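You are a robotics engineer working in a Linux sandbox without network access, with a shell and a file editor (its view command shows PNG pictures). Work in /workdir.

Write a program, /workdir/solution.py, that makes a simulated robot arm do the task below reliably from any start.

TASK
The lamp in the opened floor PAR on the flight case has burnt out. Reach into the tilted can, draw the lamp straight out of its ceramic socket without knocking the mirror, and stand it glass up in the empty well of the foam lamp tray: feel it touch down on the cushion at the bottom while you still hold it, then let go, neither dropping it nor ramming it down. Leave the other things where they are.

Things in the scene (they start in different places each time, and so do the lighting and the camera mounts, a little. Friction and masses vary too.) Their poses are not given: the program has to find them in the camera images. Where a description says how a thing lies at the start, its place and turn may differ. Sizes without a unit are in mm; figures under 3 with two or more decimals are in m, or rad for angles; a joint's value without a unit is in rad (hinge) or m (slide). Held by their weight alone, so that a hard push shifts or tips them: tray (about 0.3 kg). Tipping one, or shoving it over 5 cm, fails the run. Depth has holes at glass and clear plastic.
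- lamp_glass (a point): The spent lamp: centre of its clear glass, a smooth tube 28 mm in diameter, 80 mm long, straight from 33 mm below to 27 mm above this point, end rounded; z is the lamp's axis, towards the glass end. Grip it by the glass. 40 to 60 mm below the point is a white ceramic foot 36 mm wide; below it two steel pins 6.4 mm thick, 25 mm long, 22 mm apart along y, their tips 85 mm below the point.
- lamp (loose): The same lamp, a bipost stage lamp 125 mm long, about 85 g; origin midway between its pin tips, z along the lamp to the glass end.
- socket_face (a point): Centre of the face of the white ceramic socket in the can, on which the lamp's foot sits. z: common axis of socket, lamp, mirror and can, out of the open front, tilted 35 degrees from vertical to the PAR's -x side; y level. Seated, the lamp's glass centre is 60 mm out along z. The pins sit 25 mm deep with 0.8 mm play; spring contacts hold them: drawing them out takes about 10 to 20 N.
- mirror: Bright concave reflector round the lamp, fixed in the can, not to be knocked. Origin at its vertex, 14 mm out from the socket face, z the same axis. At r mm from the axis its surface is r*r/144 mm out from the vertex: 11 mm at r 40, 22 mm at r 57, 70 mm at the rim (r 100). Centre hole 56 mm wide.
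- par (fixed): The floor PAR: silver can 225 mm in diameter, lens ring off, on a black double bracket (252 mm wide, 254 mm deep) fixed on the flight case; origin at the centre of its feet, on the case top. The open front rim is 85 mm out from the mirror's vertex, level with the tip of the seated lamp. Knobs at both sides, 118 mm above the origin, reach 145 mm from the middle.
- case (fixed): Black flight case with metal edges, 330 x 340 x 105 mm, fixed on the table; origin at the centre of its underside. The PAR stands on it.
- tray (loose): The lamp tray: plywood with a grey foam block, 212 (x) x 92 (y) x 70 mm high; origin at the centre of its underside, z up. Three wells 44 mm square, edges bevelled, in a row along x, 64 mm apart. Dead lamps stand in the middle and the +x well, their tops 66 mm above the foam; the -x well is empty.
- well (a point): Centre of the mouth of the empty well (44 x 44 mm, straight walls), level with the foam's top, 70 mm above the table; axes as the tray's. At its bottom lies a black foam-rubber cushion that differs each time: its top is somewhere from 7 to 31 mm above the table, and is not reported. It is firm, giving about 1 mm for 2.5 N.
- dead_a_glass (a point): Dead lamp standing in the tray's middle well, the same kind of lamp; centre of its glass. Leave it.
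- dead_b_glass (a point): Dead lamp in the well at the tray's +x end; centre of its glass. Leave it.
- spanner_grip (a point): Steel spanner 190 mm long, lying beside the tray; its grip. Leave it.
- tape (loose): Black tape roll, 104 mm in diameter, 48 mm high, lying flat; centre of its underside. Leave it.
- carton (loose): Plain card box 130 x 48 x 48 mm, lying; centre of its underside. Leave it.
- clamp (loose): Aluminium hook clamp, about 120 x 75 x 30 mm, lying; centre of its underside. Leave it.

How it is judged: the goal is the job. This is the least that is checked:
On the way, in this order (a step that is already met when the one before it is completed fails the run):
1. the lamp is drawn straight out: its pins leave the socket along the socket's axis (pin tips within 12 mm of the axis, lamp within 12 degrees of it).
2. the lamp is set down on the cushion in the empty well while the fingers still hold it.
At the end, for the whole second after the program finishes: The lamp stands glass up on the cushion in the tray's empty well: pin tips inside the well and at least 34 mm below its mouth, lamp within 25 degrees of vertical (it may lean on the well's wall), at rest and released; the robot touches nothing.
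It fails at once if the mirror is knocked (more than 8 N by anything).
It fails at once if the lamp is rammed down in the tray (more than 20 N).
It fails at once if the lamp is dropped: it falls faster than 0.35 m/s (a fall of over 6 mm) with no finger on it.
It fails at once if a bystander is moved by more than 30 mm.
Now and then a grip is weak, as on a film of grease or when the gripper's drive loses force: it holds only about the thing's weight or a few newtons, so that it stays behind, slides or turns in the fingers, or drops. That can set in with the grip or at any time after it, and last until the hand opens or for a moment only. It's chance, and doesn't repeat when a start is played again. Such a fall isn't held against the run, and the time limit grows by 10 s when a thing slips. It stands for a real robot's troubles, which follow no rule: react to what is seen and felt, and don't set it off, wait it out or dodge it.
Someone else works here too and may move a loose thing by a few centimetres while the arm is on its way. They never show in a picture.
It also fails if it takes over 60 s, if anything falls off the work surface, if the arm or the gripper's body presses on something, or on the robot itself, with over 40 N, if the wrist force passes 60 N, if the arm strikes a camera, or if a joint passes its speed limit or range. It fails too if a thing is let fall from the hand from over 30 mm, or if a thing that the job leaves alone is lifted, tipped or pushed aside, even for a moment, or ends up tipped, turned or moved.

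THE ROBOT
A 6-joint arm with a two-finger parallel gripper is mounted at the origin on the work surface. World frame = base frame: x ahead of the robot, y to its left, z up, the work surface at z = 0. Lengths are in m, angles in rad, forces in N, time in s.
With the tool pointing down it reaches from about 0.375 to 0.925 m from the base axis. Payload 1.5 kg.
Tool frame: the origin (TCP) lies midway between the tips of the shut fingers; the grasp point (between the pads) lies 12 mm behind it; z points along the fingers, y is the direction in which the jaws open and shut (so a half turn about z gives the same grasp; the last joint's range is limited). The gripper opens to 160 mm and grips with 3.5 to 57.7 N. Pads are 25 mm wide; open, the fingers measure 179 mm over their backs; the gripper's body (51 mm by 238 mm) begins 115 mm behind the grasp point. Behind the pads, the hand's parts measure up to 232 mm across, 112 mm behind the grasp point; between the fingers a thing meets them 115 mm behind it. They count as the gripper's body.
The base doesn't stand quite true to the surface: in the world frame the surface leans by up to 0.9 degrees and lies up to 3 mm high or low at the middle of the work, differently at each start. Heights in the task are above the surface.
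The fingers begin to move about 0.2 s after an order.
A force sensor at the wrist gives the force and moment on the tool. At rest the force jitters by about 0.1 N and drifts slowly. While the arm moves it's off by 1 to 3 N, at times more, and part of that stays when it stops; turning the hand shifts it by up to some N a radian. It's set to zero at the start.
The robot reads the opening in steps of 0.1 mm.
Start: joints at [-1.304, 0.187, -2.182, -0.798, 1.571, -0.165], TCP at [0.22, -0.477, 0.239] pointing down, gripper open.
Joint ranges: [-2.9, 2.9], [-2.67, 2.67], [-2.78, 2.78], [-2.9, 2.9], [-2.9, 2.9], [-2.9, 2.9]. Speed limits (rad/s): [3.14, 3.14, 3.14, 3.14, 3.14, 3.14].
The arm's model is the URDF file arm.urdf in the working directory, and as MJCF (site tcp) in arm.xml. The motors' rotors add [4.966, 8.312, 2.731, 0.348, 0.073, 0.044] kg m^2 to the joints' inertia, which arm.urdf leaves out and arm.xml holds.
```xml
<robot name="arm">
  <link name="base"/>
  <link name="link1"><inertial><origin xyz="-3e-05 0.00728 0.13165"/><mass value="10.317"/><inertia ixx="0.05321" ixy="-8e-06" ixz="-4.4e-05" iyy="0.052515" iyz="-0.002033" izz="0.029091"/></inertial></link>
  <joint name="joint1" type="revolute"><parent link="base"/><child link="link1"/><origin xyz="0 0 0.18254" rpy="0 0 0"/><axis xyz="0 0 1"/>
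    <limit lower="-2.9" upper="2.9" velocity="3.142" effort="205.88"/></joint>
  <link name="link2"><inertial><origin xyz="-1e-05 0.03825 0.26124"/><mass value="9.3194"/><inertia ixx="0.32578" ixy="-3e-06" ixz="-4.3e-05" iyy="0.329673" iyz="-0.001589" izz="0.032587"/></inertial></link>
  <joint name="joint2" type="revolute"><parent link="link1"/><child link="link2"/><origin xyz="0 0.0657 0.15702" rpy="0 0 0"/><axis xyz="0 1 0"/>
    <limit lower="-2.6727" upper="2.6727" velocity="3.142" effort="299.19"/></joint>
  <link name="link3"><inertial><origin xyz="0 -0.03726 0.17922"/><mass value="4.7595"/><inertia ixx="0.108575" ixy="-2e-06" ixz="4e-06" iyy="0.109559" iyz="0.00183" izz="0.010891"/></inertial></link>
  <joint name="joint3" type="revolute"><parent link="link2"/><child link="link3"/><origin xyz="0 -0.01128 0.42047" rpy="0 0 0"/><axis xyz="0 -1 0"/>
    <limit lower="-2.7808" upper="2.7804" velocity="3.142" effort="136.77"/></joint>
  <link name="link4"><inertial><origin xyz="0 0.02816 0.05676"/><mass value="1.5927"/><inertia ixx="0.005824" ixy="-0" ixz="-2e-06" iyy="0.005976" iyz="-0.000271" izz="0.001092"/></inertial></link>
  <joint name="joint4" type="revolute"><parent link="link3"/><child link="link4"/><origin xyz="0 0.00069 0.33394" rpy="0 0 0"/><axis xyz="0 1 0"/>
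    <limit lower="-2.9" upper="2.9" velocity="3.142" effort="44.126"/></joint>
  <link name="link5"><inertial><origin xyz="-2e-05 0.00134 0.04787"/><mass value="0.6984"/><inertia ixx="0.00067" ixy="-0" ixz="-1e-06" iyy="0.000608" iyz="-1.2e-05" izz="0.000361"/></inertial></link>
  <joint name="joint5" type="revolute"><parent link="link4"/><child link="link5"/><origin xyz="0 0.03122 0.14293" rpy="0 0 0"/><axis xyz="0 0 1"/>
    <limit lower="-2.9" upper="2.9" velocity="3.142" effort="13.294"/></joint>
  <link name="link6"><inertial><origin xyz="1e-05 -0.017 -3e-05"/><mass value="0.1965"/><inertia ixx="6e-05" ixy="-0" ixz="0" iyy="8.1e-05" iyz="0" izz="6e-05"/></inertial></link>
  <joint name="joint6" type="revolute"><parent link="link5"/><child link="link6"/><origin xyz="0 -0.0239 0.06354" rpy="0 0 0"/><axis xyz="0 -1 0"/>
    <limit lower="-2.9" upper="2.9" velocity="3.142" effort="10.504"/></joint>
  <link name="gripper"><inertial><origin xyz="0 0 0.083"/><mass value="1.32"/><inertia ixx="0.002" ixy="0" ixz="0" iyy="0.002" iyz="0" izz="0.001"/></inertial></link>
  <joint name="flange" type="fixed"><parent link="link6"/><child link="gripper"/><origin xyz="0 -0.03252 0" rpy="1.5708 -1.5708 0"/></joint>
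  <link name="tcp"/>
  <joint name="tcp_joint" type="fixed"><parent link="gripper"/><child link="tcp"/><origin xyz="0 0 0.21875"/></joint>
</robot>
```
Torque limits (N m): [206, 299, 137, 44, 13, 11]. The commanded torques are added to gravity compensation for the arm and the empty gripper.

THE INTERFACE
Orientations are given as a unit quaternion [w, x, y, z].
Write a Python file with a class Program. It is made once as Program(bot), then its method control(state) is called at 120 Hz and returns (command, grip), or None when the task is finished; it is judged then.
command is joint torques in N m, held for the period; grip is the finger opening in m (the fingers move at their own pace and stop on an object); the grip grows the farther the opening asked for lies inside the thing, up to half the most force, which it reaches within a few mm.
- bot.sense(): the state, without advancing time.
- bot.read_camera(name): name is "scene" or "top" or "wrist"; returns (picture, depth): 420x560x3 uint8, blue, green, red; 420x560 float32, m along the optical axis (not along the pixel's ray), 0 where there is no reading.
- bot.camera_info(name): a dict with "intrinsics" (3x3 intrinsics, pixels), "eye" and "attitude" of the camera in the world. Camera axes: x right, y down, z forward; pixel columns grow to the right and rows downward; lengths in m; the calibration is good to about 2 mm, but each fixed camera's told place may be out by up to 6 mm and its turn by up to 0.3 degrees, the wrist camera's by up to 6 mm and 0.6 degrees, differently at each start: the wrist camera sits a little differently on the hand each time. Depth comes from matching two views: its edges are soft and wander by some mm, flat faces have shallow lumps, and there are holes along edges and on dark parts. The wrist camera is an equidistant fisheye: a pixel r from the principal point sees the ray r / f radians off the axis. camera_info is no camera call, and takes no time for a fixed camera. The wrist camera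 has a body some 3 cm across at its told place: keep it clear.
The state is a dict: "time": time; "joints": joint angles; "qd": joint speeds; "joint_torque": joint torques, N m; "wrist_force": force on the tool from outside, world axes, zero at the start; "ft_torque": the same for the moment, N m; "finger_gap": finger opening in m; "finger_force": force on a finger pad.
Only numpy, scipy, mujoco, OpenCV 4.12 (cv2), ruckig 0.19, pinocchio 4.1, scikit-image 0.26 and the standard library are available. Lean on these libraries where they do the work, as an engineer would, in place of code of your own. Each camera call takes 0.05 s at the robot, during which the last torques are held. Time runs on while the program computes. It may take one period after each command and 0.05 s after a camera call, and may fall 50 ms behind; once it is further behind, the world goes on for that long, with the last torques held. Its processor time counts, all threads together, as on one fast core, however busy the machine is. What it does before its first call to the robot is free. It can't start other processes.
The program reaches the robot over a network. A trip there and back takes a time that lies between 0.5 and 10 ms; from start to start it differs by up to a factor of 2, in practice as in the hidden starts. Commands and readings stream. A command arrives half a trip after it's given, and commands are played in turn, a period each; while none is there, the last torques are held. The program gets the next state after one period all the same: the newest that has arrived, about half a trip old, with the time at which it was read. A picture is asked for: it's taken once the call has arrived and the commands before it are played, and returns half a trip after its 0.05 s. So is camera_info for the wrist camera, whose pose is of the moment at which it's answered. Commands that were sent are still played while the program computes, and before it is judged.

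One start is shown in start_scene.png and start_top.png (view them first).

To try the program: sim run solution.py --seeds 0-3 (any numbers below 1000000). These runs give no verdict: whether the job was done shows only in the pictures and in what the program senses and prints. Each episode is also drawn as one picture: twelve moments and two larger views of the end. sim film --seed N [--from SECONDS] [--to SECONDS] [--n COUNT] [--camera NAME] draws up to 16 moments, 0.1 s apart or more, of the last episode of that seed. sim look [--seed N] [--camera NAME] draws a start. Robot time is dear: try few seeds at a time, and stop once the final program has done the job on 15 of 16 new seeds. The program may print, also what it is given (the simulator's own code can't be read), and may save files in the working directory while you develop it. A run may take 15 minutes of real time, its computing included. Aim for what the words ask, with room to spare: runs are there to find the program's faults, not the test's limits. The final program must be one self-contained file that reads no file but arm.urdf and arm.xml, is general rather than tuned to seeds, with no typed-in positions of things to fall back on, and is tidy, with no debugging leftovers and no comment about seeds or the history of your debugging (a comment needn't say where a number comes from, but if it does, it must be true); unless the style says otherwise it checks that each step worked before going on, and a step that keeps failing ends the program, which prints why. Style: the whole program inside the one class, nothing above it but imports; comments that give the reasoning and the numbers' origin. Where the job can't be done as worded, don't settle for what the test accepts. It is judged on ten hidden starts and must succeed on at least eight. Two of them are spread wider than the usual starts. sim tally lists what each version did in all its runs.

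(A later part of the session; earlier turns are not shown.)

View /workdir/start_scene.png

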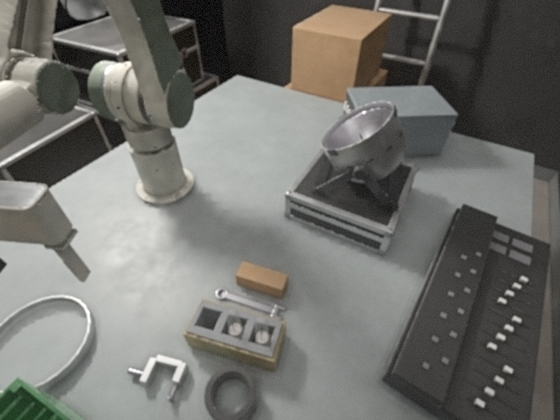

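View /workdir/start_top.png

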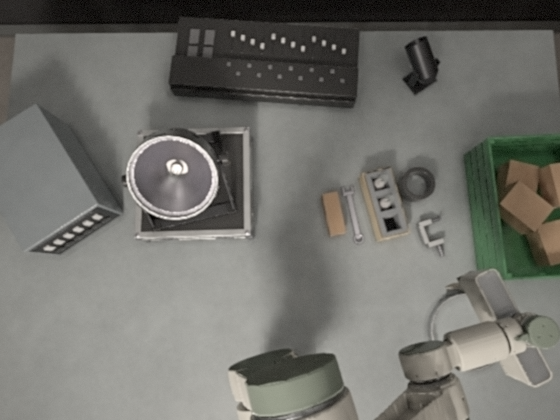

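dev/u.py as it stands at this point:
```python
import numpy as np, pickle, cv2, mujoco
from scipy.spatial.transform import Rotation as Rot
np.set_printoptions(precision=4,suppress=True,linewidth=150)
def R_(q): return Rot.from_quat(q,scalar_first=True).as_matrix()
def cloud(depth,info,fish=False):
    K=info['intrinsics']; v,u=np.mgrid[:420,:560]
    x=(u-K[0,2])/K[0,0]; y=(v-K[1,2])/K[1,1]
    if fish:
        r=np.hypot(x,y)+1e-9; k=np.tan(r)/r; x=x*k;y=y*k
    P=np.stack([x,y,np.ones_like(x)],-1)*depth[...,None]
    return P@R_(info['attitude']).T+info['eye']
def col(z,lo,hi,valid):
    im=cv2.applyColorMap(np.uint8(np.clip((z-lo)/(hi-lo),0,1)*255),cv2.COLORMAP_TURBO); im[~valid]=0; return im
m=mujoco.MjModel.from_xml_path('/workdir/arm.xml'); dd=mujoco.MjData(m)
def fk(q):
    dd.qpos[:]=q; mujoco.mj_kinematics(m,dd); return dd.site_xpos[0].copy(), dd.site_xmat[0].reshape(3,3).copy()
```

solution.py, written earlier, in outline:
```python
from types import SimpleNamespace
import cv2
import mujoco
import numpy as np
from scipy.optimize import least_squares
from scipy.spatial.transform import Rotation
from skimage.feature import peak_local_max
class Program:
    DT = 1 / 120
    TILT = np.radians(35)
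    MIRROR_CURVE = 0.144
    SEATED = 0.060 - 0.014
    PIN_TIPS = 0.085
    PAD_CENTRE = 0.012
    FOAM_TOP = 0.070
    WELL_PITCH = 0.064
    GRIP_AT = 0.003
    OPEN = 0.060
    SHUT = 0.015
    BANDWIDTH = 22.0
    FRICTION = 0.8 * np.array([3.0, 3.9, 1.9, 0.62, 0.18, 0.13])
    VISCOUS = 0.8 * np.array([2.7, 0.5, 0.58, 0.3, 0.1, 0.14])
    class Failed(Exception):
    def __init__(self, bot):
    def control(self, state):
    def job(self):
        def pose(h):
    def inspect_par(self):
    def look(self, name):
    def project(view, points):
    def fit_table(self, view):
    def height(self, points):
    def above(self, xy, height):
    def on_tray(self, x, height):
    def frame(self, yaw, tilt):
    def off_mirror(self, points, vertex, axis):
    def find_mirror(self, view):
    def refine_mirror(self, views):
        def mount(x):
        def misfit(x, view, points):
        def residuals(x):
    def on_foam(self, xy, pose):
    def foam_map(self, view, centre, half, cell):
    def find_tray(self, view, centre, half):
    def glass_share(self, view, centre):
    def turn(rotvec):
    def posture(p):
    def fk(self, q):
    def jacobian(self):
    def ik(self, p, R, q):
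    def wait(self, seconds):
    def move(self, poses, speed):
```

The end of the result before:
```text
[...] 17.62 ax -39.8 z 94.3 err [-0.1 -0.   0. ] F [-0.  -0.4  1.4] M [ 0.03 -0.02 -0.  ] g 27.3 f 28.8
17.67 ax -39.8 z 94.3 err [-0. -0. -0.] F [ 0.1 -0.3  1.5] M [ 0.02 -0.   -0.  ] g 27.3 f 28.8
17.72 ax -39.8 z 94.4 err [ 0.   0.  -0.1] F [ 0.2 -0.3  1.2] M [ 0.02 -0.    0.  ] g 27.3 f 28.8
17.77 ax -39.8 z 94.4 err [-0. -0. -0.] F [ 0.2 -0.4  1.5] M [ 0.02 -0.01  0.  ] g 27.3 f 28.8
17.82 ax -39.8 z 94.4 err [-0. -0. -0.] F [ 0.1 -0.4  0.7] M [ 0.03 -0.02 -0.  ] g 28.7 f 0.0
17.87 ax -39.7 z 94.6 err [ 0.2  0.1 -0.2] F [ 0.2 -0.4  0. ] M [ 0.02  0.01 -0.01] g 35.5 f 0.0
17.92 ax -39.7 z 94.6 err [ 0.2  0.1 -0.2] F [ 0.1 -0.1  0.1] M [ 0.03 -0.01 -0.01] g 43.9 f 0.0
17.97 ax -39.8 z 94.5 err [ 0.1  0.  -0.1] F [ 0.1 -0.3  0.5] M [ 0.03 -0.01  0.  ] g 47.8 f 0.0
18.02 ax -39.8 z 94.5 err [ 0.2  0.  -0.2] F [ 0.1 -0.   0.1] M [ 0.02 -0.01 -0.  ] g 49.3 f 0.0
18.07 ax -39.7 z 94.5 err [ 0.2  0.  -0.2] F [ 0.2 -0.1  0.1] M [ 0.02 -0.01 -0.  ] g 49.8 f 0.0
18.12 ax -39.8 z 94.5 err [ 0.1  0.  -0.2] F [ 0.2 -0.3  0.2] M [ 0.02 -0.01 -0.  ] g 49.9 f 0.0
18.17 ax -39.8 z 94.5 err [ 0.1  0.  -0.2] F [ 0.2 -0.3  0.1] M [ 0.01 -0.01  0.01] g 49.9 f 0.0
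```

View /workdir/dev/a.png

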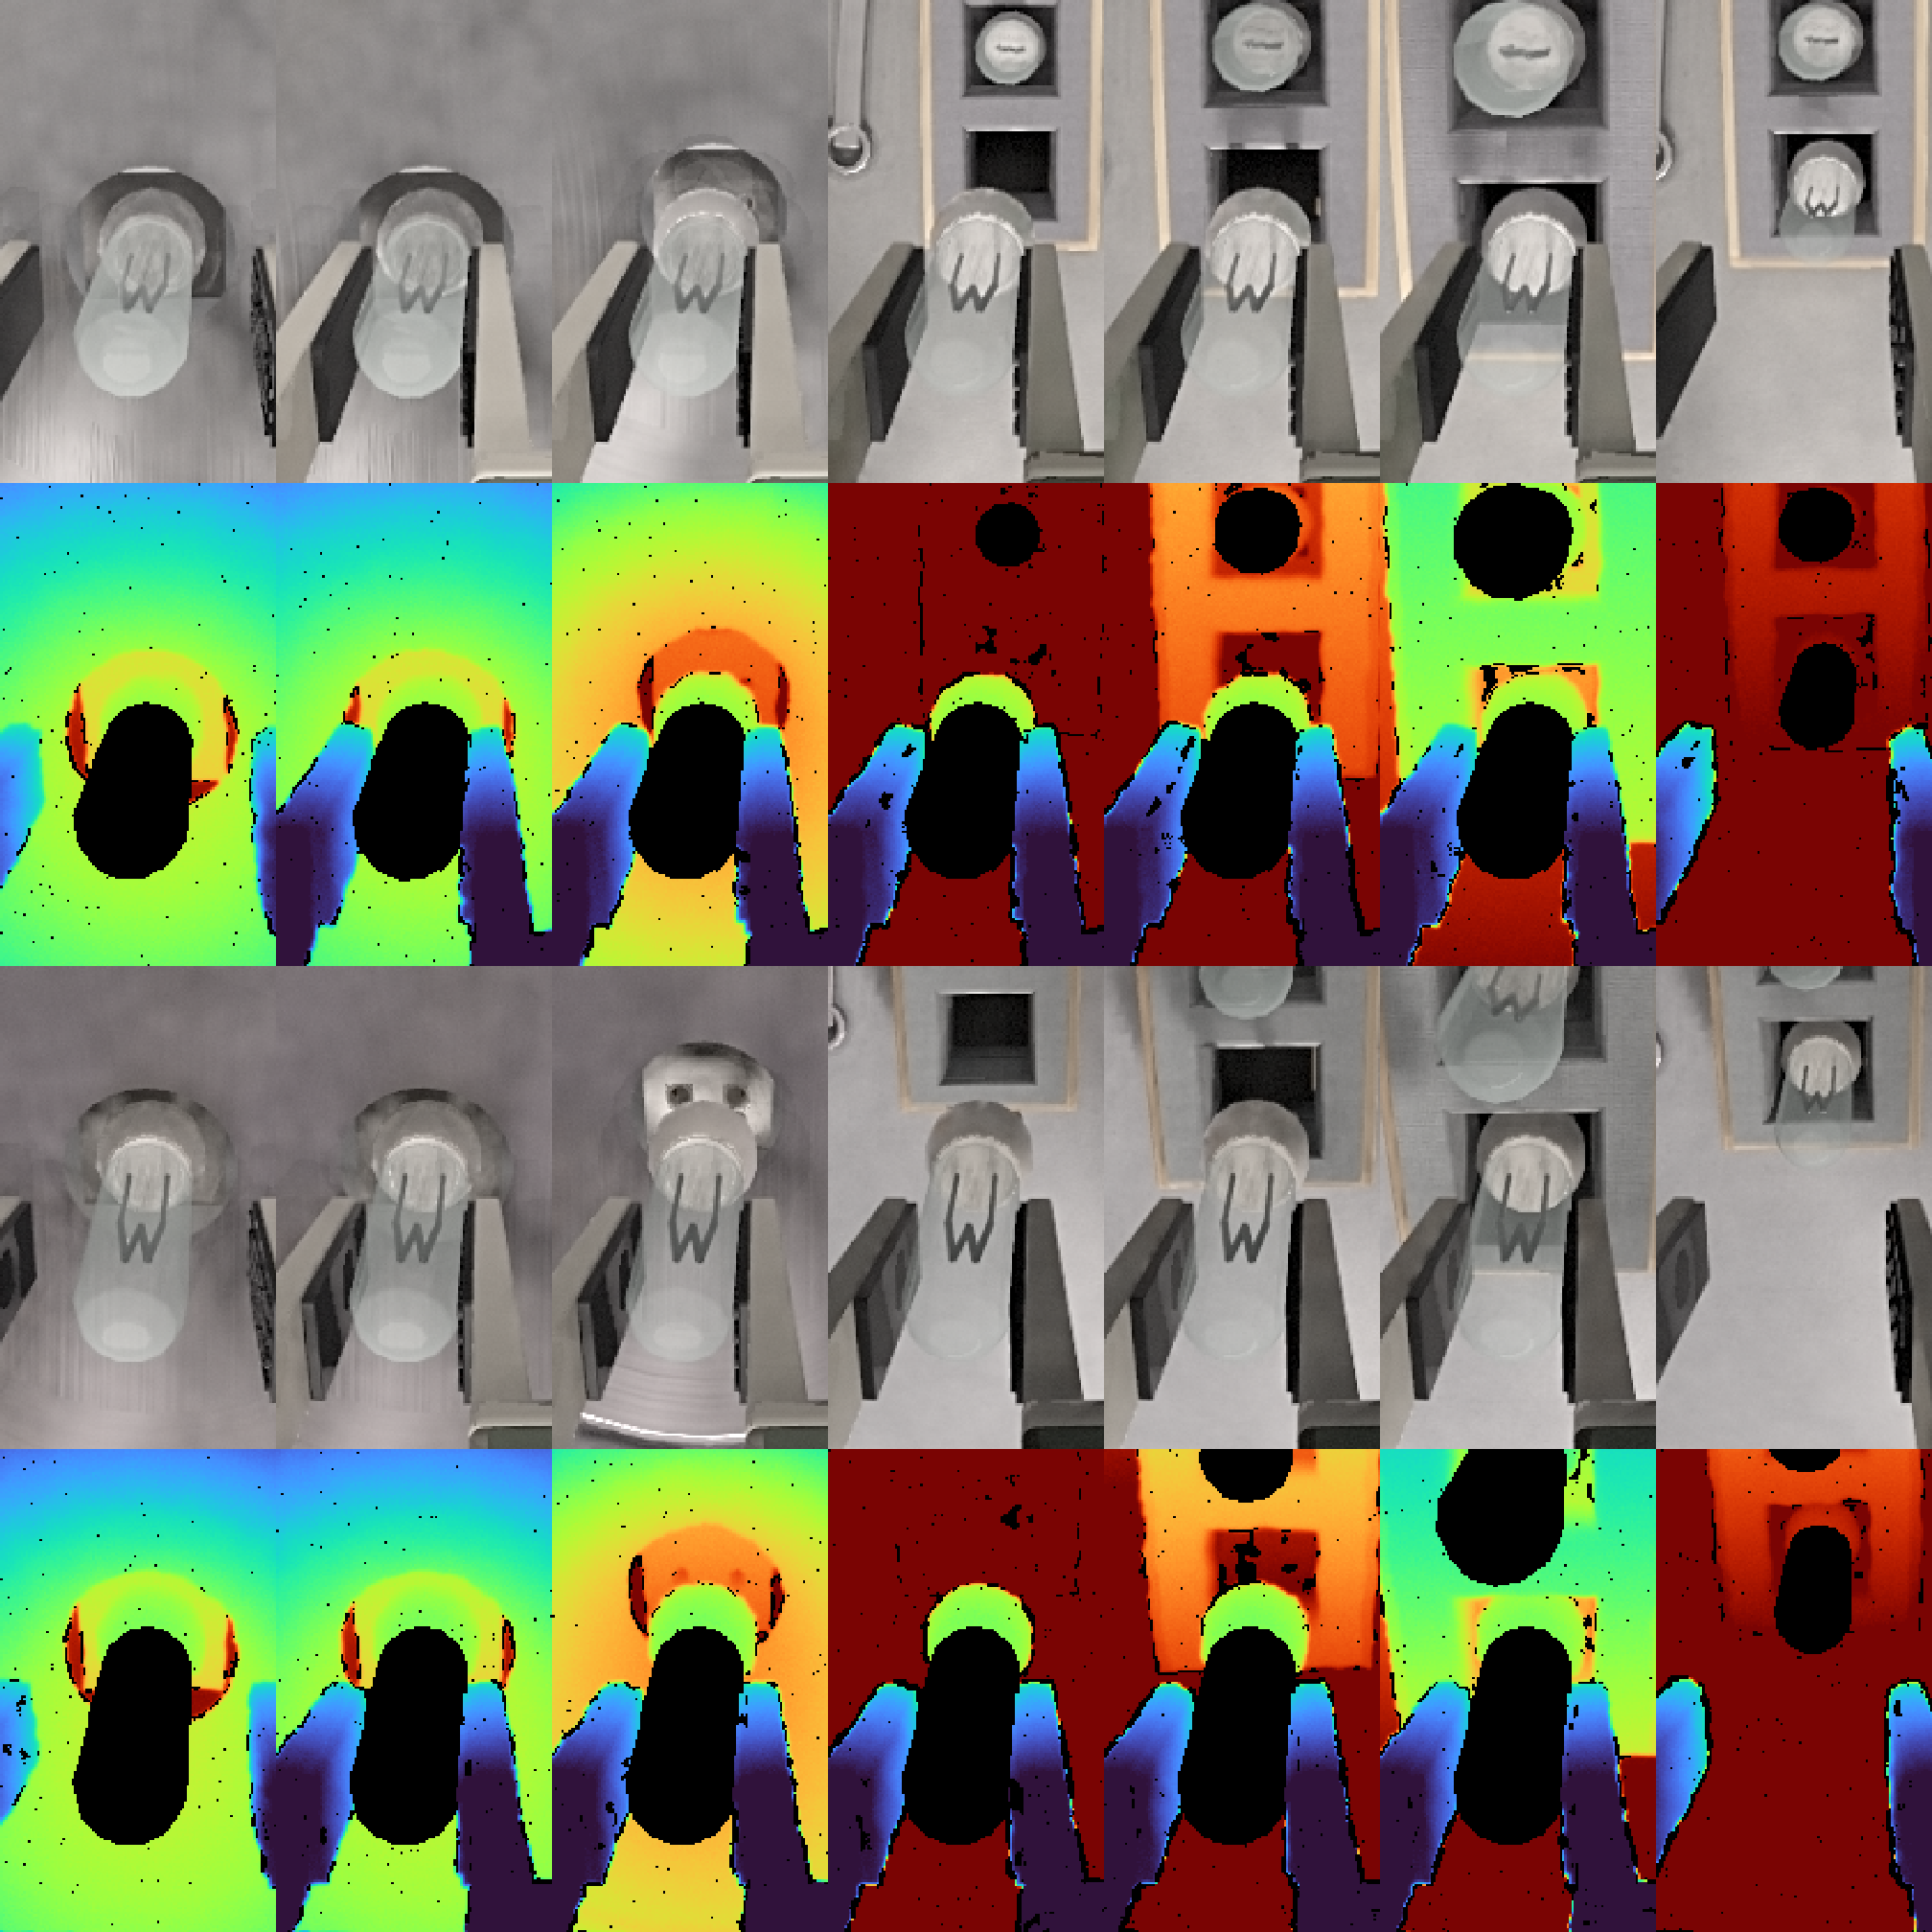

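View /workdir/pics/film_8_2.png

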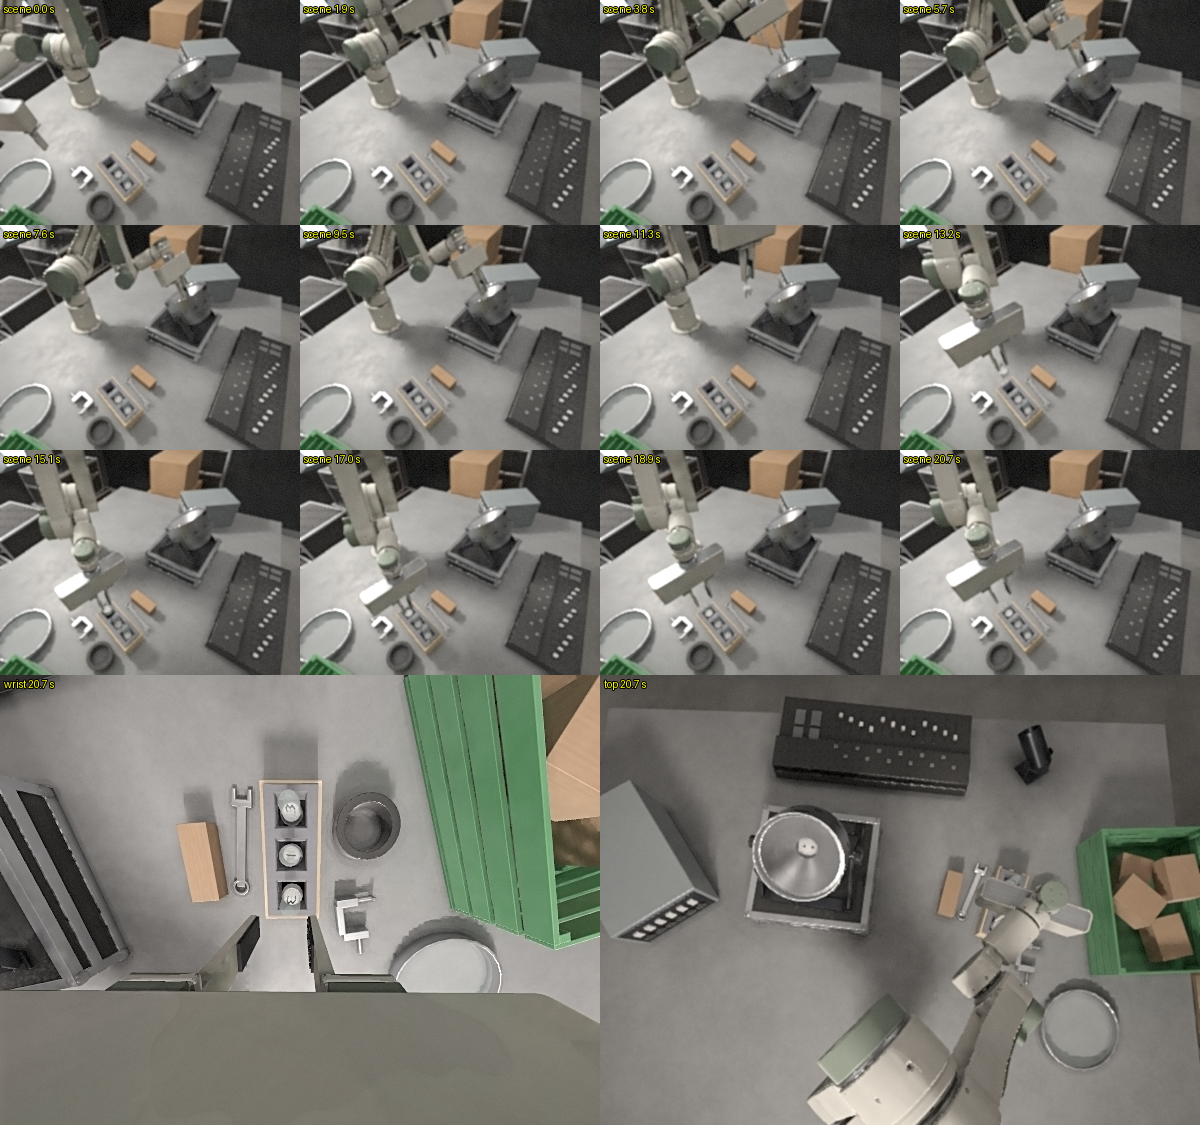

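```bash
cd /workdir/dev; cat > t3.py <<'E'
from u import *
import sys,os,time; os.chdir('/workdir'); sys.path.insert(0,'.')
from solution import Program
from scipy.optimize import least_squares
class B:
    def sense(s): return s.shot[4]
    def read_camera(s,n): return s.shot[1:3]
    def camera_info(s,n): return s.shot[3]
def run(g):
    try:
        while 1: next(g)
    except StopIteration as e: return e.value
def mk(shot):
    b=B(); b.shot=shot; P=Program(b); P.mount=shot[5]; return P,run(P.look(shot[0]))
def off_glass(rays,eye,c,a,s0=-.028,s1=.026):
    e=c-eye; ra=rays@a; re=rays@e
    s=np.clip((ra*re-e@a)/(1-ra*ra+1e-9),s0,s1)
    return np.linalg.norm(e+s[:,None]*a-(re+s*ra)[:,None]*rays,axis=1)-.014
def off_foot(p,c,a):
    e=p-c; z=e@a; r=np.linalg.norm(e-z[:,None]*a,axis=1)
    return np.maximum(r-.018,abs(z+.05)-.01)
if __name__=='__main__':
 for k in (23050,92897):
    log,sh,at=pickle.load(open(f'dev/r_{k}.pkl','rb'))
    c0=at['vertex']+.046*at['axis']; a0=at['axis']
    for i,s in enumerate(sh):
        if i==0: continue
        P,v=mk(s); p,R=fk(s[4]['joints'])
        if i==4: held=(R.T@(c0-p),R.T@a0)
        if 4<i<9: c0,a0=p+R@held[0],R@held[1]
        M=cv2.morphologyEx(np.uint8(~v.valid),cv2.MORPH_OPEN,cv2.getStructuringElement(cv2.MORPH_ELLIPSE,(11,11)))
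        (r,cc),_=P.project(v,c0)
        C=max(cv2.findContours(M,cv2.RETR_EXTERNAL,cv2.CHAIN_APPROX_NONE)[0],key=lambda C:cv2.pointPolygonTest(C,(int(cc),int(r)),True))[:,0]
        rays=v.rays[C[:,1],C[:,0]]; rays/=np.linalg.norm(rays,axis=1)[:,None]
        if i in(3,4,6):
            o=least_squares(lambda x:off_glass(rays,v.eye,c0+x[3]*R[:,1],a0,x[0],x[1])-x[2],[-.028,.026,0,0],loss='cauchy',f_scale=.001); print('   shape',o.x*1000,np.std(o.fun))
        pts=v.points[v.valid]; pts=pts[np.linalg.norm(pts-c0,axis=1)<.09]
        c,a=c0,a0
        for band in(.004,.0025):
            F=pts[abs(off_foot(pts,c,a))<band]; F=F[::max(1,len(F)//100)]
            def res(x):
                a=x[3:]/np.linalg.norm(x[3:])
                return np.r_[off_glass(rays,v.eye,x[:3],a),.5*off_foot(F,x[:3],a),.003*(x[3:]-a0)]
            o=least_squares(res,np.r_[c,a],loss='cauchy',f_scale=.001,x_scale=[1,1,1,20,20,20]); c=o.x[:3]; a=o.x[3:]/np.linalg.norm(o.x[3:])
        print(i,np.round(1000*R.T@(c-c0),1),np.round(np.degrees(R.T@(a-a0)),1),'foot',np.round(1000*R.T@(c-c0-.05*(a-a0)),1),len(rays),len(F),np.std(o.fun[:len(rays)]),o.nfev)
E
python3 t3.py
```

```text
1 [-3.5  2.6  2.1] [ 0.8 -0.4 -0. ] foot [-4.3  3.   2.1] 100 125 0.0003523567613755504 6
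2 [-3.9  1.1  2.6] [ 0.8  0.8 -0. ] foot [-4.6  0.4  2.6] 100 130 0.00043022661961921674 6
   shape [-27.6387  27.0625  -0.5919  -0.9486] 0.0002214961293759512
3 [-1.6 -1.4  3. ] [-0.   0.2  0. ] foot [-1.6 -1.5  3. ] 187 107 0.00025073762564036456 4
   shape [-29.9251  28.7018  -1.1784  -1.0739] 0.0002946344859060536
4 [-2.3 -1.5  4.4] [-0.8 -0.   0. ] foot [-1.6 -1.5  4.4] 188 105 0.00042678084951123515 7
5 [-1.5 -1.5  2.5] [ 0.6  0.3 -0. ] foot [-2.  -1.7  2.5] 188 116 0.0005834488511914278 5
   shape [-29.9673  28.33    -1.1531  -1.1102] 0.000344106451720008
6 [-1.5 -1.4  2.3] [0.7 0.4 0. ] foot [-2.1 -1.7  2.3] 189 107 0.0006039219090719172 4
7 [-1.4 -1.3  1.9] [0.9 0.4 0. ] foot [-2.1 -1.6  1.9] 189 114 0.0006207614438467616 4
8 [-1.8 -1.3  2.8] [ 0.5  0.2 -0. ] foot [-2.2 -1.5  2.8] 188 101 0.0005695801520774138 5
9 [-2.6 -0.6  3.2] [0.9 0.6 0. ] foot [-3.4 -1.1  3.2] 114 105 0.00044223956563038555 6
1 [ 1.1 -1.2  2.2] [ 0.5 -0.5 -0.1] foot [ 0.6 -0.8  2.3] 97 130 0.00037836351831969337 5
2 [ 1.2 -0.6  2. ] [ 0.3  0.1 -0.1] foot [ 0.9 -0.7  2. ] 122 123 0.0003881967787664927 5
   shape [-31.6347  25.2446  -0.4523   0.4009] 0.00022427815055993405
3 [-0.7  0.1  4.4] [-1.7 -0.3  0.4] foot [0.7 0.4 4. ] 223 107 0.0002547904523785906 5
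   shape [-33.3291  26.1832  -1.0108  -0.0666] 0.0004334044740525507
4 [-1.5 -0.5  6.5] [-3.  -0.7  0.8] foot [1.1 0.2 5.8] 224 101 0.0004629016443543701 6
5 [-0.7 -0.5  5.3] [-2.2 -0.5  0.6] foot [1.2 0.  4.8] 224 113 0.0005210786358924792 7
   shape [-33.2225  26.1217  -0.9929  -0.0184] 0.0004313824269093857
6 [-1.  -0.2  4.8] [-1.6 -0.4  0.4] foot [0.5 0.2 4.4] 223 109 0.0005758724897908263 6
7 [-1.3 -0.4  5.8] [-2.3 -0.6  0.6] foot [0.7 0.1 5.3] 224 109 0.0005120262575294122 7
8 [-1.1 -0.3  5.3] [-2.2 -0.6  0.6] foot [0.8 0.2 4.8] 223 101 0.0005096291382004778 12
9 [-0.2  0.8  3.8] [-0.   0.7  0. ] foot [-0.1  0.2  3.8] 135 132 0.0003481910846657764 5
```

```bash
cd /workdir/dev; cat > t4.py <<'E'
from t3 import *
def proj(v,p):
    c=(p-v.eye)@v.R; r=np.hypot(c[...,0],c[...,1]); s=v.K[0,0]*np.arctan2(r,c[...,2])/r
    return np.float32(c[...,:2]*s[...,None]+v.K[:2,2])
rows=[]
for k in (23050,92897):
    log,sh,at=pickle.load(open(f'dev/r_{k}.pkl','rb')); row=[]
    for i in (6,7):
        P,v=mk(sh[i]); P.table=P.fit_table(v); run(P.find_tray(v,at['tray'][:2],(.2,.2))); print(P.table)
        gx,gy=np.meshgrid(np.arange(.12,-.12,-.00025),np.arange(.06,-.06,-.00025),indexing='ij'); t=P.tray
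        xy=t[:2]+gx[...,None]*[np.cos(t[2]),np.sin(t[2])]+gy[...,None]*[-np.sin(t[2]),np.cos(t[2])]
        uv=proj(v,P.above(xy,.07)); sd=P.on_foam(xy,t)
        H=P.height(v.points); print('foam h',np.median(cv2.remap(np.float32(H),uv,None,0)[sd>.006]))
        for im in (sh[i][1],col(H,.04,.08,v.valid)):
            o=cv2.remap(im,uv,None,1); o[abs(sd)<.00015]=(255,0,255); row.append(o)
    rows.append(np.hstack(row))
cv2.imwrite('dev/a.png',np.vstack(rows))
E
python3 t4.py
```

View /workdir/dev/a.png

```text
tray 0.79490453 [ 0.5131 -0.3435 -0.3155] [np.float64(1.0), np.float64(1.0), np.float64(0.12)] 0.479357569100647 [ 0.4523 -0.3236  0.0646]
[-0.0003  0.007  -0.003 ]
foam h 0.07010892
tray 0.7526094 [ 0.513  -0.3437 -0.3183] [np.float64(1.0), np.float64(1.0), np.float64(0.616)] 0.4759052186731491 [ 0.4523 -0.3236  0.0648]
[-0.0003  0.0068 -0.0029]
foam h 0.070150286
tray 0.79150873 [ 0.5604  0.2191 -0.2384] [np.float64(1.0), np.float64(1.0), np.float64(0.008)] 0.5119586730792323 [0.4982 0.2343 0.0716]
[ 0.0113  0.0087 -0.006 ]
foam h 0.06976036
tray 0.68143964 [ 0.5615  0.2186 -0.241 ] [np.float64(1.0), np.float64(1.0), np.float64(0.176)] 0.5108411348512938 [0.4994 0.2339 0.0716]
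[ 0.0116  0.0087 -0.0062]
foam h 0.06977417
```

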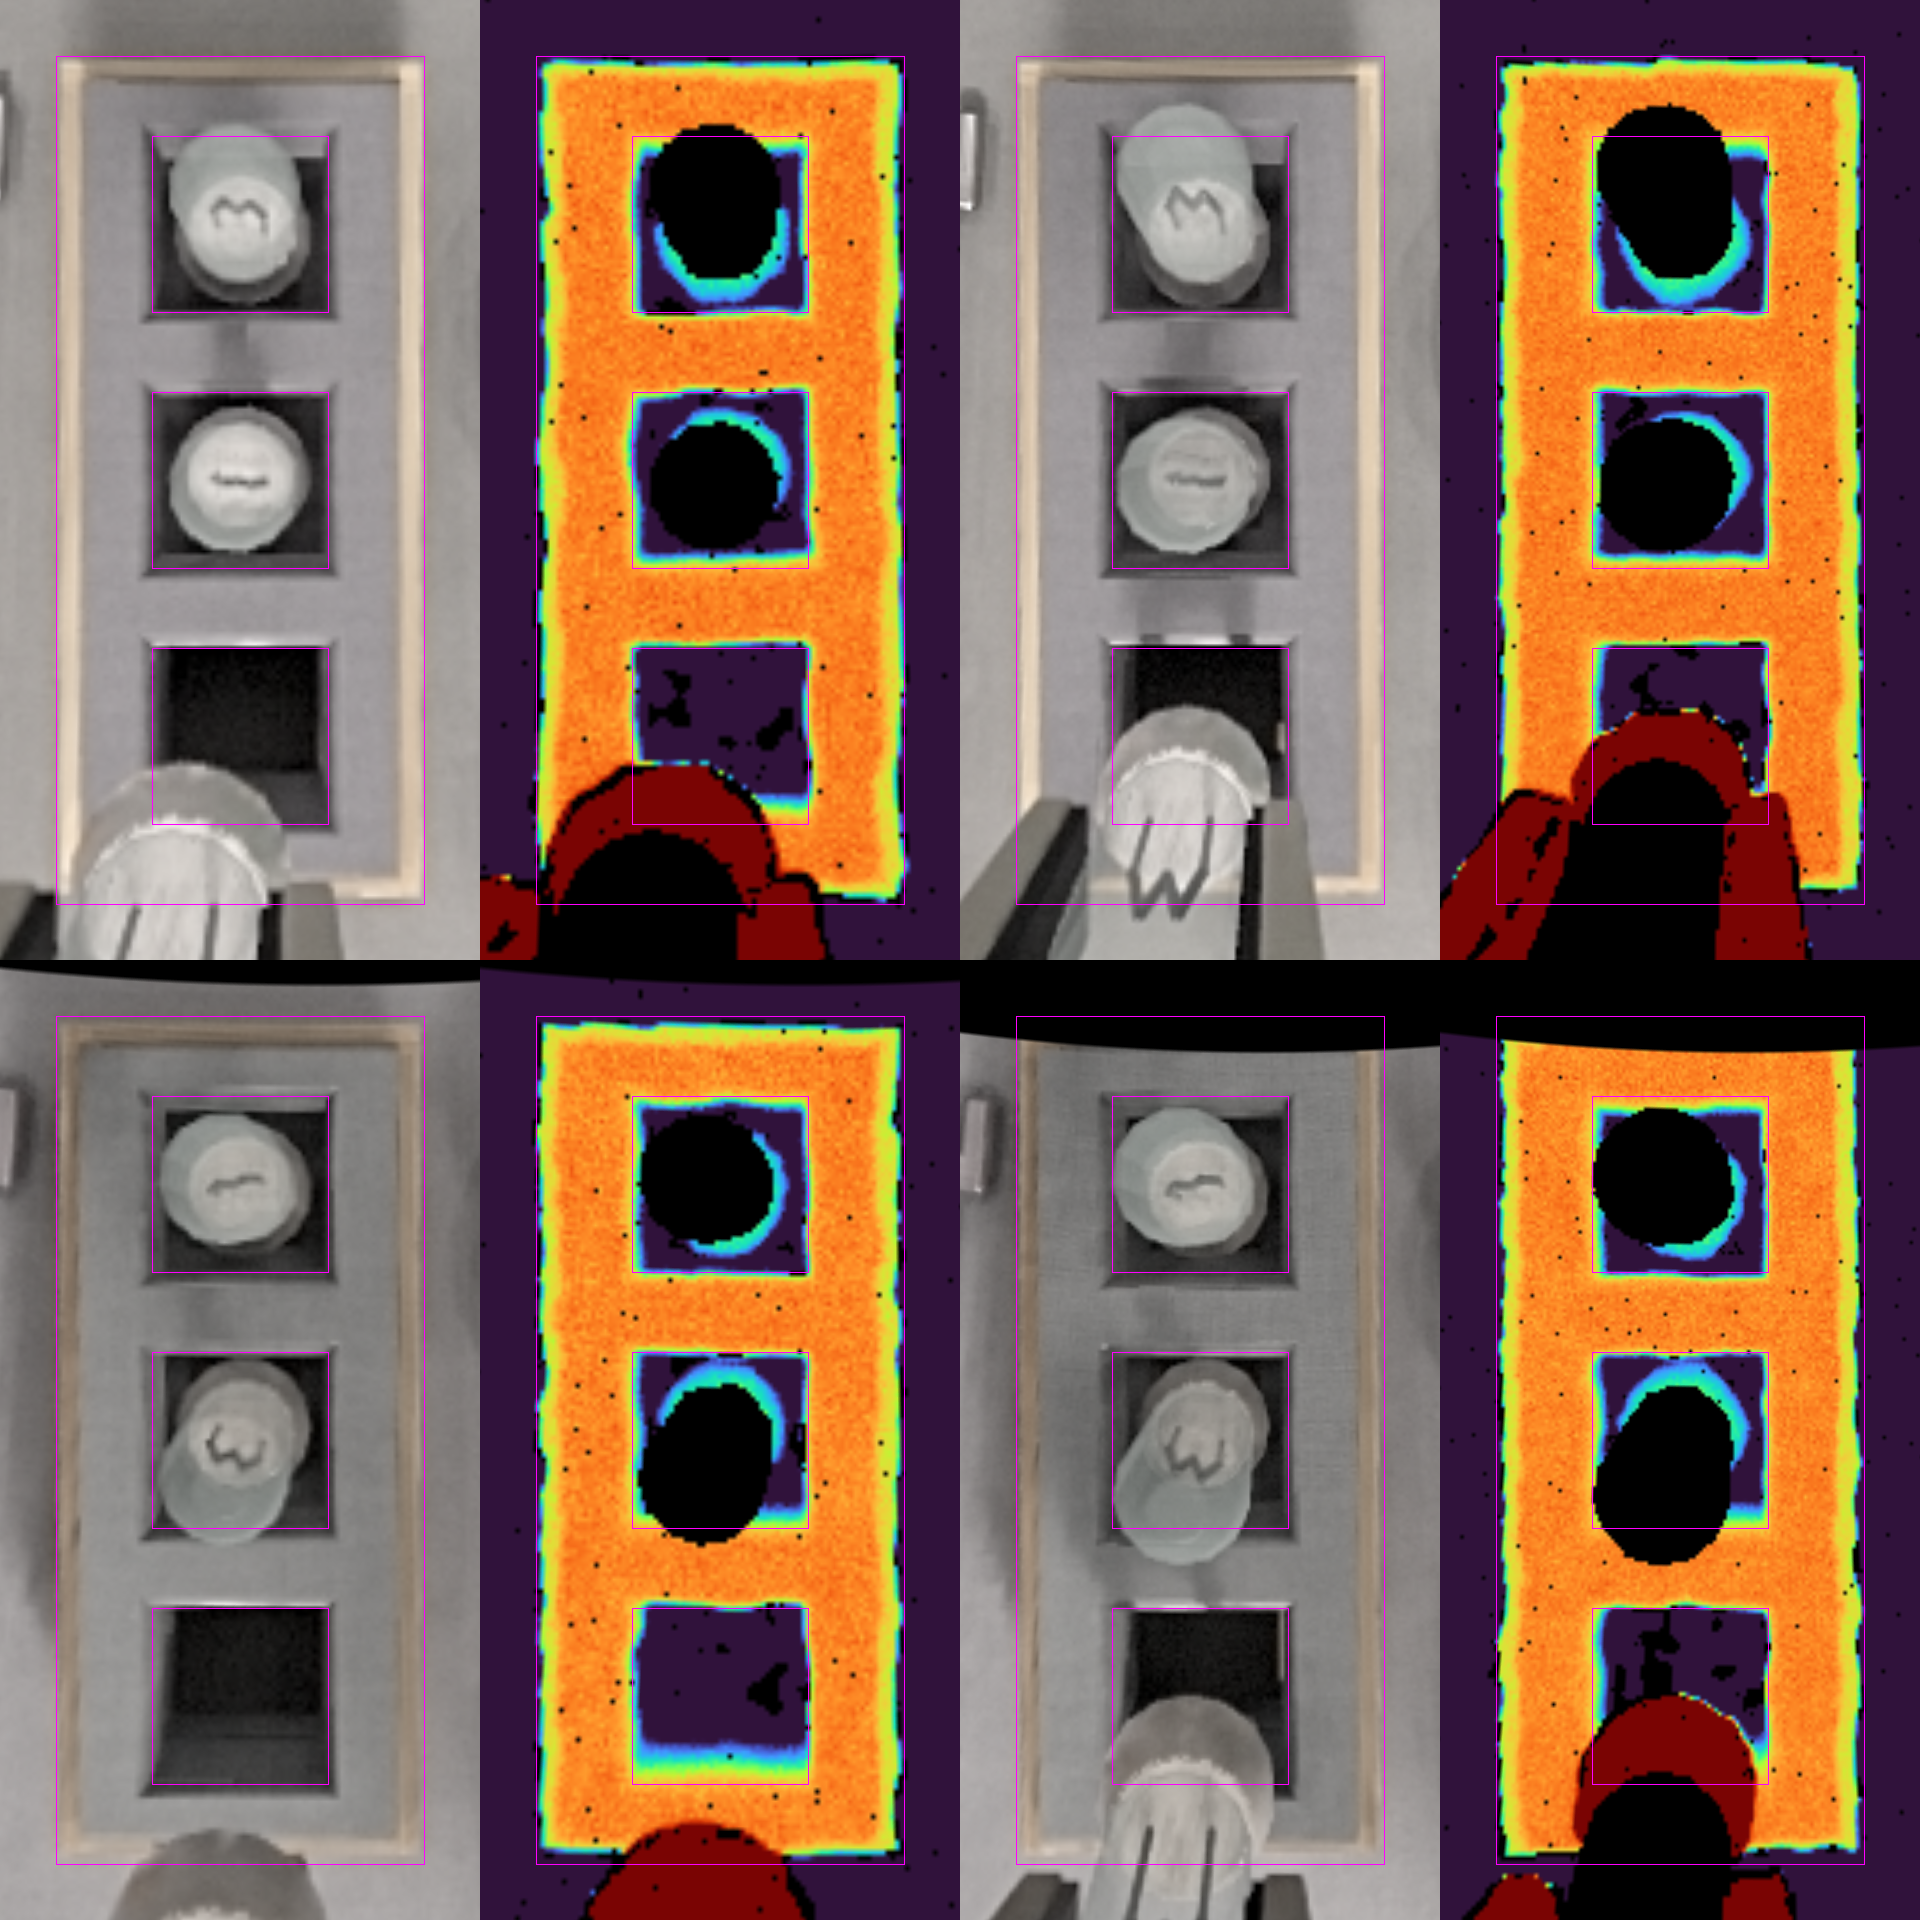

